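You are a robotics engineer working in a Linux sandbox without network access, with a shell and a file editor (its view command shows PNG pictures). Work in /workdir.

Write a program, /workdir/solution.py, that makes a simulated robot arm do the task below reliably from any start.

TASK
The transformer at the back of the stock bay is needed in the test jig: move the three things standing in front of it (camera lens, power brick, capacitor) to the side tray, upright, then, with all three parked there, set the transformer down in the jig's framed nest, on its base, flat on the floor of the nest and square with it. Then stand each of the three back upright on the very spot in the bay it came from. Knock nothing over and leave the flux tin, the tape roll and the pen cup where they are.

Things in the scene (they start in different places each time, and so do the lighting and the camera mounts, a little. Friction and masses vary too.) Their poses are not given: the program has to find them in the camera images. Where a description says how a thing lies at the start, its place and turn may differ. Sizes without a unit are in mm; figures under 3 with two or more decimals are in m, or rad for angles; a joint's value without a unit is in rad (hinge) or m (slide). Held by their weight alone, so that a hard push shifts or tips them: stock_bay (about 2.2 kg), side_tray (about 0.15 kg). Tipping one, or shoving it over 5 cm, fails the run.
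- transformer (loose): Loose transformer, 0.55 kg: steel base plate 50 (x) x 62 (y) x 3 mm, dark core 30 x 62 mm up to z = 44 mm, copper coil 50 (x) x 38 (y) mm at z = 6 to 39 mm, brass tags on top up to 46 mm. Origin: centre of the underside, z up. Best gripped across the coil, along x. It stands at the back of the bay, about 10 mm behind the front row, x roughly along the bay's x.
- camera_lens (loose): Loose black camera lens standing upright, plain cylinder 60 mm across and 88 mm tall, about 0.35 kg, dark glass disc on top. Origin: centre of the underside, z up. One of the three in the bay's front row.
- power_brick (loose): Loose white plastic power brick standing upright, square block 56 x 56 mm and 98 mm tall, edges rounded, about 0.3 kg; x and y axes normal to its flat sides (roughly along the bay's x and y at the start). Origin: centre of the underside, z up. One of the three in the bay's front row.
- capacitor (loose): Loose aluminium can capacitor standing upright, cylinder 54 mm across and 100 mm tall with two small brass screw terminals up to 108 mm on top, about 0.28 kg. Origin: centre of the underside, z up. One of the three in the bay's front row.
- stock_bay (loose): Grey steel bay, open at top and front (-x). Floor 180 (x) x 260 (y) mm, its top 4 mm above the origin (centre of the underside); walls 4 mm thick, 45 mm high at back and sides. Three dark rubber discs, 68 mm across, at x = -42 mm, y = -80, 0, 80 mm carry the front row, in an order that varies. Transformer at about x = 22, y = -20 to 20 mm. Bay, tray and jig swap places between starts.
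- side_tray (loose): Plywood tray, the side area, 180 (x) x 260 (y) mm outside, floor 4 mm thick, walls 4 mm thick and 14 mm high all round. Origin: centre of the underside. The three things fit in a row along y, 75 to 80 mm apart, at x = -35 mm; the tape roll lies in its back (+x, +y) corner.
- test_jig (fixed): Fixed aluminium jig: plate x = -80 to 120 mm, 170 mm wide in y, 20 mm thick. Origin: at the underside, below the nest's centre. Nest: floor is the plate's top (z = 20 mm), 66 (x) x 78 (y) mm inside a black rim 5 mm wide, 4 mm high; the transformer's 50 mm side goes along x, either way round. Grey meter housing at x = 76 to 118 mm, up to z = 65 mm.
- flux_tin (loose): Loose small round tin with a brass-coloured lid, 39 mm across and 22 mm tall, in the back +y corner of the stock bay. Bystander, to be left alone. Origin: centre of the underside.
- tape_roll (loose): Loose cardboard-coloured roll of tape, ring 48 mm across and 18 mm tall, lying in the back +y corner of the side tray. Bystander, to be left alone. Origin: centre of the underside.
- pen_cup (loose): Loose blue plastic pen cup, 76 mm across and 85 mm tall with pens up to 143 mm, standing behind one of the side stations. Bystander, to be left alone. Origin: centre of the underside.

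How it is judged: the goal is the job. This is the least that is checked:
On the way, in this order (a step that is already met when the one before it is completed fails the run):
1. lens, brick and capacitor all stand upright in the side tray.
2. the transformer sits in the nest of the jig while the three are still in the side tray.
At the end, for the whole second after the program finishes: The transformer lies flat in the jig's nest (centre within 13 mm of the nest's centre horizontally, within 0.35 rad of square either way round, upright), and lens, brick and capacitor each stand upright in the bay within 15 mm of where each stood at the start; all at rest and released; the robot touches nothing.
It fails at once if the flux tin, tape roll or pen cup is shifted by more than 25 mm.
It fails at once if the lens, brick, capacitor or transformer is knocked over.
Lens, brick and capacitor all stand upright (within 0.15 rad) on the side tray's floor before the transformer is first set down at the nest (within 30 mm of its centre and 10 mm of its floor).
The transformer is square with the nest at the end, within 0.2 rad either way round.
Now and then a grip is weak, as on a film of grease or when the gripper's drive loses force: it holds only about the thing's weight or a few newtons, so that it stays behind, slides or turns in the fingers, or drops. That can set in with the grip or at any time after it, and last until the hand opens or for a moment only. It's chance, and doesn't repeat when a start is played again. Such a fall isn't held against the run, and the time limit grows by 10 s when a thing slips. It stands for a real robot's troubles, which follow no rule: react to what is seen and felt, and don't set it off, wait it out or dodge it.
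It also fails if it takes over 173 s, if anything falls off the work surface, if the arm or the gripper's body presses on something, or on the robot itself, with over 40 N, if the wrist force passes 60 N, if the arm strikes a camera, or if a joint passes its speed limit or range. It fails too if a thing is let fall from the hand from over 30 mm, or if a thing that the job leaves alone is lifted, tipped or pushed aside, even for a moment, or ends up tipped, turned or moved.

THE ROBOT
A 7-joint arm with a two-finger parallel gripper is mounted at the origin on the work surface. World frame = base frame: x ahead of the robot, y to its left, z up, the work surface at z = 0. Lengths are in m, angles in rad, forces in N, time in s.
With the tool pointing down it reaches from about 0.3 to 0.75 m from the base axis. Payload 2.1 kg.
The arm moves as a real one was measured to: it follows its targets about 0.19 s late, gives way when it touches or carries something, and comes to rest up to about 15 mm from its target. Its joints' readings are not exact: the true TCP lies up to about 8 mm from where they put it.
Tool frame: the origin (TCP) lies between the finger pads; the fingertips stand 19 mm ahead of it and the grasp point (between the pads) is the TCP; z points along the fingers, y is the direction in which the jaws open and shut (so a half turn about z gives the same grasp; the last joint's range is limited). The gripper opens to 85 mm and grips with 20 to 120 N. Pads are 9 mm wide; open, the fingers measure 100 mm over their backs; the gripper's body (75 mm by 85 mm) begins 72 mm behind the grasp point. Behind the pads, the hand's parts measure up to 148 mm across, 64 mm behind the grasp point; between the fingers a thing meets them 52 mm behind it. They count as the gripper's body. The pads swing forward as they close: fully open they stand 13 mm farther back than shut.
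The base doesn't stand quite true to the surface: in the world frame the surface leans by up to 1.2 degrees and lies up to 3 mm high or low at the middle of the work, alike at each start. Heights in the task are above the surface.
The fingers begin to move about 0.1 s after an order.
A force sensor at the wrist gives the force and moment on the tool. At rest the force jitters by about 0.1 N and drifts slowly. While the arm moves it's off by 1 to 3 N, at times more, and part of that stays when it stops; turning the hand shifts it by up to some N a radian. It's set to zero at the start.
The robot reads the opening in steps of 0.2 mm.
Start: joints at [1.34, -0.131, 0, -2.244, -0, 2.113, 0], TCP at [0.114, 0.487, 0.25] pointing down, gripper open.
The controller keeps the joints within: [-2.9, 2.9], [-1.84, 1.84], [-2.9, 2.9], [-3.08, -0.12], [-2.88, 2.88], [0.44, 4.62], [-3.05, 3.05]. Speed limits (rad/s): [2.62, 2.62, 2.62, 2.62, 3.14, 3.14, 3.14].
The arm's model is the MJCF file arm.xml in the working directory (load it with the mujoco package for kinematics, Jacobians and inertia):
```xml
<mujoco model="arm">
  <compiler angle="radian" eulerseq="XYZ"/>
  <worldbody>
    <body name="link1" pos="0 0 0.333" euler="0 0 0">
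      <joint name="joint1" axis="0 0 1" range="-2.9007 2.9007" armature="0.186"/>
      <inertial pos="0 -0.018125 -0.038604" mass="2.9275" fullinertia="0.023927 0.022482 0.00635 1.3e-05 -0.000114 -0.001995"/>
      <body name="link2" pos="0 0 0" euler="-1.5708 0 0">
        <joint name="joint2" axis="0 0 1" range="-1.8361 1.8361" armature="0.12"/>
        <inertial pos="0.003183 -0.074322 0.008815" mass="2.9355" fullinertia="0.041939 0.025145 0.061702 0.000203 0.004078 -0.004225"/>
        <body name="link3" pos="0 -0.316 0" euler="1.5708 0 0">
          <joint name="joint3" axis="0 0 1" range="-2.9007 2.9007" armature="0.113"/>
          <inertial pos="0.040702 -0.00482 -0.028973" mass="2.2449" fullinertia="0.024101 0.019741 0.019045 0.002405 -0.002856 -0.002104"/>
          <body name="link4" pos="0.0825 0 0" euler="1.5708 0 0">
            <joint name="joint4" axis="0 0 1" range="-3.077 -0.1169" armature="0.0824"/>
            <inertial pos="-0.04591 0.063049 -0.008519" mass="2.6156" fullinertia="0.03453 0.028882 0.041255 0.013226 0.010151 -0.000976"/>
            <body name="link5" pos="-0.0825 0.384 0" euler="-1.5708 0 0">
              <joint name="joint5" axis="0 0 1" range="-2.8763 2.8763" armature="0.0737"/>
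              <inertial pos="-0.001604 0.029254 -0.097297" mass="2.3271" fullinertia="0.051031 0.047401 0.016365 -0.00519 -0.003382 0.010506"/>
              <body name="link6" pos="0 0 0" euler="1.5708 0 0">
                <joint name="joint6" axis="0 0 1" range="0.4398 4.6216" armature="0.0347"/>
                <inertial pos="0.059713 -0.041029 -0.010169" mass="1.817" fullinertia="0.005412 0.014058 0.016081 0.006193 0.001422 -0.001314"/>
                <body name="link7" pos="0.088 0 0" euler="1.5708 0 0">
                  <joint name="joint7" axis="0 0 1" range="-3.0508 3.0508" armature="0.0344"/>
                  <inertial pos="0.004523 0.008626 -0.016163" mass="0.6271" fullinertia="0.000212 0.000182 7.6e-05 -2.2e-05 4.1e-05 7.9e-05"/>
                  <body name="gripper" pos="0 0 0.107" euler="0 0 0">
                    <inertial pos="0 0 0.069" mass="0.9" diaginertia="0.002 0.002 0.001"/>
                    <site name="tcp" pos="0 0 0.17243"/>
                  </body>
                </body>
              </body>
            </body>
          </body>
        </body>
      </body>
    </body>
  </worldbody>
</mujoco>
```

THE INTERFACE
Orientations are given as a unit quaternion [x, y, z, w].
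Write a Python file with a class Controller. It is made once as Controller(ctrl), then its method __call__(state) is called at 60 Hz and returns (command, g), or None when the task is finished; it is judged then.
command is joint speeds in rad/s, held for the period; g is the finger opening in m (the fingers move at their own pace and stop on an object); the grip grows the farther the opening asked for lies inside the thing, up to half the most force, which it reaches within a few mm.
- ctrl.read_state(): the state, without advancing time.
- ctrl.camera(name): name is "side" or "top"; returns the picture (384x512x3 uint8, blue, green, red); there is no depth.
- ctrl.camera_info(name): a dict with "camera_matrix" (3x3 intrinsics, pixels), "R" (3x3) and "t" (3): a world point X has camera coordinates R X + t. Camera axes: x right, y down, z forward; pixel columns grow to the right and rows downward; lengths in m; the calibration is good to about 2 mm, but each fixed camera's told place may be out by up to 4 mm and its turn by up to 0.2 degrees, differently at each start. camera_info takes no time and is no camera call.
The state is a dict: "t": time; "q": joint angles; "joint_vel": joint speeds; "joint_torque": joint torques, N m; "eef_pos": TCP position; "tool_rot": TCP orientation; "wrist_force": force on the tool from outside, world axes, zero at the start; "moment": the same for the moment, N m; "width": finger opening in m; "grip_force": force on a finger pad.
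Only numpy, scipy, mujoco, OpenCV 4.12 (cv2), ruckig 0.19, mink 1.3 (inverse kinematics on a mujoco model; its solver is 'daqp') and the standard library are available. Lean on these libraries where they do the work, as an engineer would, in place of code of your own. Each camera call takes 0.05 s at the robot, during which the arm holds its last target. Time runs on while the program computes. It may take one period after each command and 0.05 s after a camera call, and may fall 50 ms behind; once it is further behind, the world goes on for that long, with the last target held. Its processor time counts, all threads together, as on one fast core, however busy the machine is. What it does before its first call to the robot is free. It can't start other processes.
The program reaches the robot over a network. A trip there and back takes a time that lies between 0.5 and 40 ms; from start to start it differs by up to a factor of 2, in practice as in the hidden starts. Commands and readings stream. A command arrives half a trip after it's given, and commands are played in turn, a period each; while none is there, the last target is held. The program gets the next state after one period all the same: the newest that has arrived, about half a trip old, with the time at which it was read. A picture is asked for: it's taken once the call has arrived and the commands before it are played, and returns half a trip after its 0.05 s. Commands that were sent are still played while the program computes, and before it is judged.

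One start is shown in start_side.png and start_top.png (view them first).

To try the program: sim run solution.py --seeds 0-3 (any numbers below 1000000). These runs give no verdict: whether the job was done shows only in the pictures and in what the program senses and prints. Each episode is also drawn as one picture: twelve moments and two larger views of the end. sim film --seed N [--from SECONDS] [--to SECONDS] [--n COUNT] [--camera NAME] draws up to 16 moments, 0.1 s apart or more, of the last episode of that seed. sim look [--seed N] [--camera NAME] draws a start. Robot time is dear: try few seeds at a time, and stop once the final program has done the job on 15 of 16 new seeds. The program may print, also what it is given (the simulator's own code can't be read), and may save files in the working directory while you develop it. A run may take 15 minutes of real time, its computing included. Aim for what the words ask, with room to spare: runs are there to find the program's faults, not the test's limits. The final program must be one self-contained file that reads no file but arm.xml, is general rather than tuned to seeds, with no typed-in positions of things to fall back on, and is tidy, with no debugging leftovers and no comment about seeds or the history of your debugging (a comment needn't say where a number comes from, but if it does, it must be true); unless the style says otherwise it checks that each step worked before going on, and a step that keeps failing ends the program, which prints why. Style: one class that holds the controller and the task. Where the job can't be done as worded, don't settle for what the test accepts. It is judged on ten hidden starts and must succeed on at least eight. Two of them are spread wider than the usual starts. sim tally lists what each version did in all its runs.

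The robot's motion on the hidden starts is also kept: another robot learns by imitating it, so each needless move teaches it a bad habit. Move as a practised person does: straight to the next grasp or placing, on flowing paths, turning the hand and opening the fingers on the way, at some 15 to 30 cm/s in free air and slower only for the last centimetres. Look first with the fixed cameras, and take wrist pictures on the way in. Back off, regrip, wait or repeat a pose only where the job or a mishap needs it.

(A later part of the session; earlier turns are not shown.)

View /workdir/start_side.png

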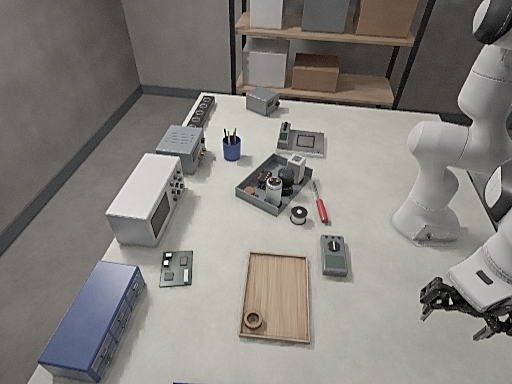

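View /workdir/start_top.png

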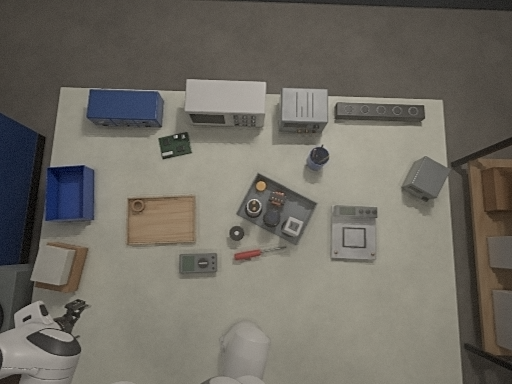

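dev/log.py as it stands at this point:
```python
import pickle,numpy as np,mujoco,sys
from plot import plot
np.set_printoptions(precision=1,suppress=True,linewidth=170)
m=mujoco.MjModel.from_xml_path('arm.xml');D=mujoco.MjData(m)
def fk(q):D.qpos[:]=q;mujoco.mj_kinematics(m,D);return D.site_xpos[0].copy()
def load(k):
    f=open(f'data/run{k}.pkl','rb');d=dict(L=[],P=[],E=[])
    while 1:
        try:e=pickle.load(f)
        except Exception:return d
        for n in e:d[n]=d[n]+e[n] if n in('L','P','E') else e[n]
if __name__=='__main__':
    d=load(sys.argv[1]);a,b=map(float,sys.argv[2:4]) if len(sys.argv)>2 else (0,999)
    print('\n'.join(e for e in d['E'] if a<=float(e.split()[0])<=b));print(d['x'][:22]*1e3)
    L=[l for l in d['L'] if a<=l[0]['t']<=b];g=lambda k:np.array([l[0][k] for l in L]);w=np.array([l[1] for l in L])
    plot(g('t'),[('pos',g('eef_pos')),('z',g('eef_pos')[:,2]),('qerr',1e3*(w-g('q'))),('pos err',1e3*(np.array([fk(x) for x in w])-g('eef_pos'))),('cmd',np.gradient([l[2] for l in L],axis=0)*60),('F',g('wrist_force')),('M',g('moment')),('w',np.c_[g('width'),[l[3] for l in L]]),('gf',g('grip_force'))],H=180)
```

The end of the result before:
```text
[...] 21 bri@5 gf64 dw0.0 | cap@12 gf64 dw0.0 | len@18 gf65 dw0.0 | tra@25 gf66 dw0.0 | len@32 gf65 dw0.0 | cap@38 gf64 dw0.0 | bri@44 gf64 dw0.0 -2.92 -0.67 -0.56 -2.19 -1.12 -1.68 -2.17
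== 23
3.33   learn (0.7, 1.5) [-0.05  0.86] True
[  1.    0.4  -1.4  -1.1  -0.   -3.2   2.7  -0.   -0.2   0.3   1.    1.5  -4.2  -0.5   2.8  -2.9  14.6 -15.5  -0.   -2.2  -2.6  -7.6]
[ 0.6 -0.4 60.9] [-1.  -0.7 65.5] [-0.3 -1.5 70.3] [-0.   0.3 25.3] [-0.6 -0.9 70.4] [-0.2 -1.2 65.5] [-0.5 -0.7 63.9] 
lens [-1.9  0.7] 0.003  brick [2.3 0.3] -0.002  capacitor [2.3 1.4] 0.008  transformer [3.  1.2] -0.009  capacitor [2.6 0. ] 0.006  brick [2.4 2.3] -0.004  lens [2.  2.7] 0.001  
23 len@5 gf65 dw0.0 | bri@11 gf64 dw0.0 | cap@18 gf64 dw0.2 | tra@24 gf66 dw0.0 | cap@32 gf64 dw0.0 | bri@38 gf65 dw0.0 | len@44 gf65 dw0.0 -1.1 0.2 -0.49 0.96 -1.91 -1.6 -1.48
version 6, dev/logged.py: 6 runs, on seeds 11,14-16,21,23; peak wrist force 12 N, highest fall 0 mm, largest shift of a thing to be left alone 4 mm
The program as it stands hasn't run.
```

```bash
cd /workdir; python dev/log.py 11 25 34 | grep -v match; cp pics/z.png pics/z2.png; python dev/log.py 14 28 36 | grep -v match
```

View /workdir/pics/z2.png

View /workdir/pics/z.png

```text
26.44   learn 0.0015 [0.39] True
26.49 CONFIRM lens [0.1 2.1] 0.009 True
26.49 CARRY transformer [-0.2  0.2 26.4] 0.047929 66.58962505114687
26.79 The grip on the transformer has gone weak; setting it down again.
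31.32   learn 0.0015 [1.97] True
31.38 CONFIRM lens [0.1 1.9] 0.009 True
31.38 CARRY transformer [-0.1  0.1 24.8] 0.047929 66.0299478014889
[  2.7   1.   -1.8  -0.7   1.1   0.2  -2.    1.1  -0.9  -0.8  -0.9   1.6  -1.6  -1.4   2.6  -4.1  10.8 -18.4   0.   -1.9  -6.2  -9.6]
30.39   learn 0.0015 [1.22] True
30.44 CONFIRM lens [0.2 2.9] 0.005 True
30.44 CARRY transformer [ 1.2  0.7 25.7] 0.048096 66.98558807330073
32.76   learn 0.0015 [5.5] True
32.76   learn (0.002, 0.001) [-5.71 -3.07] True
35.87   learn 0.0015 [-0.16] True
35.92 CONFIRM transformer [0.1 2.8] -0.013 True
35.92 CARRY lens [-0.4 -0.6 62.7] 0.058282999999999995 64.59831295638253
[  2.9  -2.3  -1.6   0.4   0.2   0.7  -0.4   0.8  -0.6  -0.2  -0.1  -0.7  -2.1  -3.4   3.1  -3.4  10.8 -15.4   0.1  -3.4  -3.9  -9.7]
```

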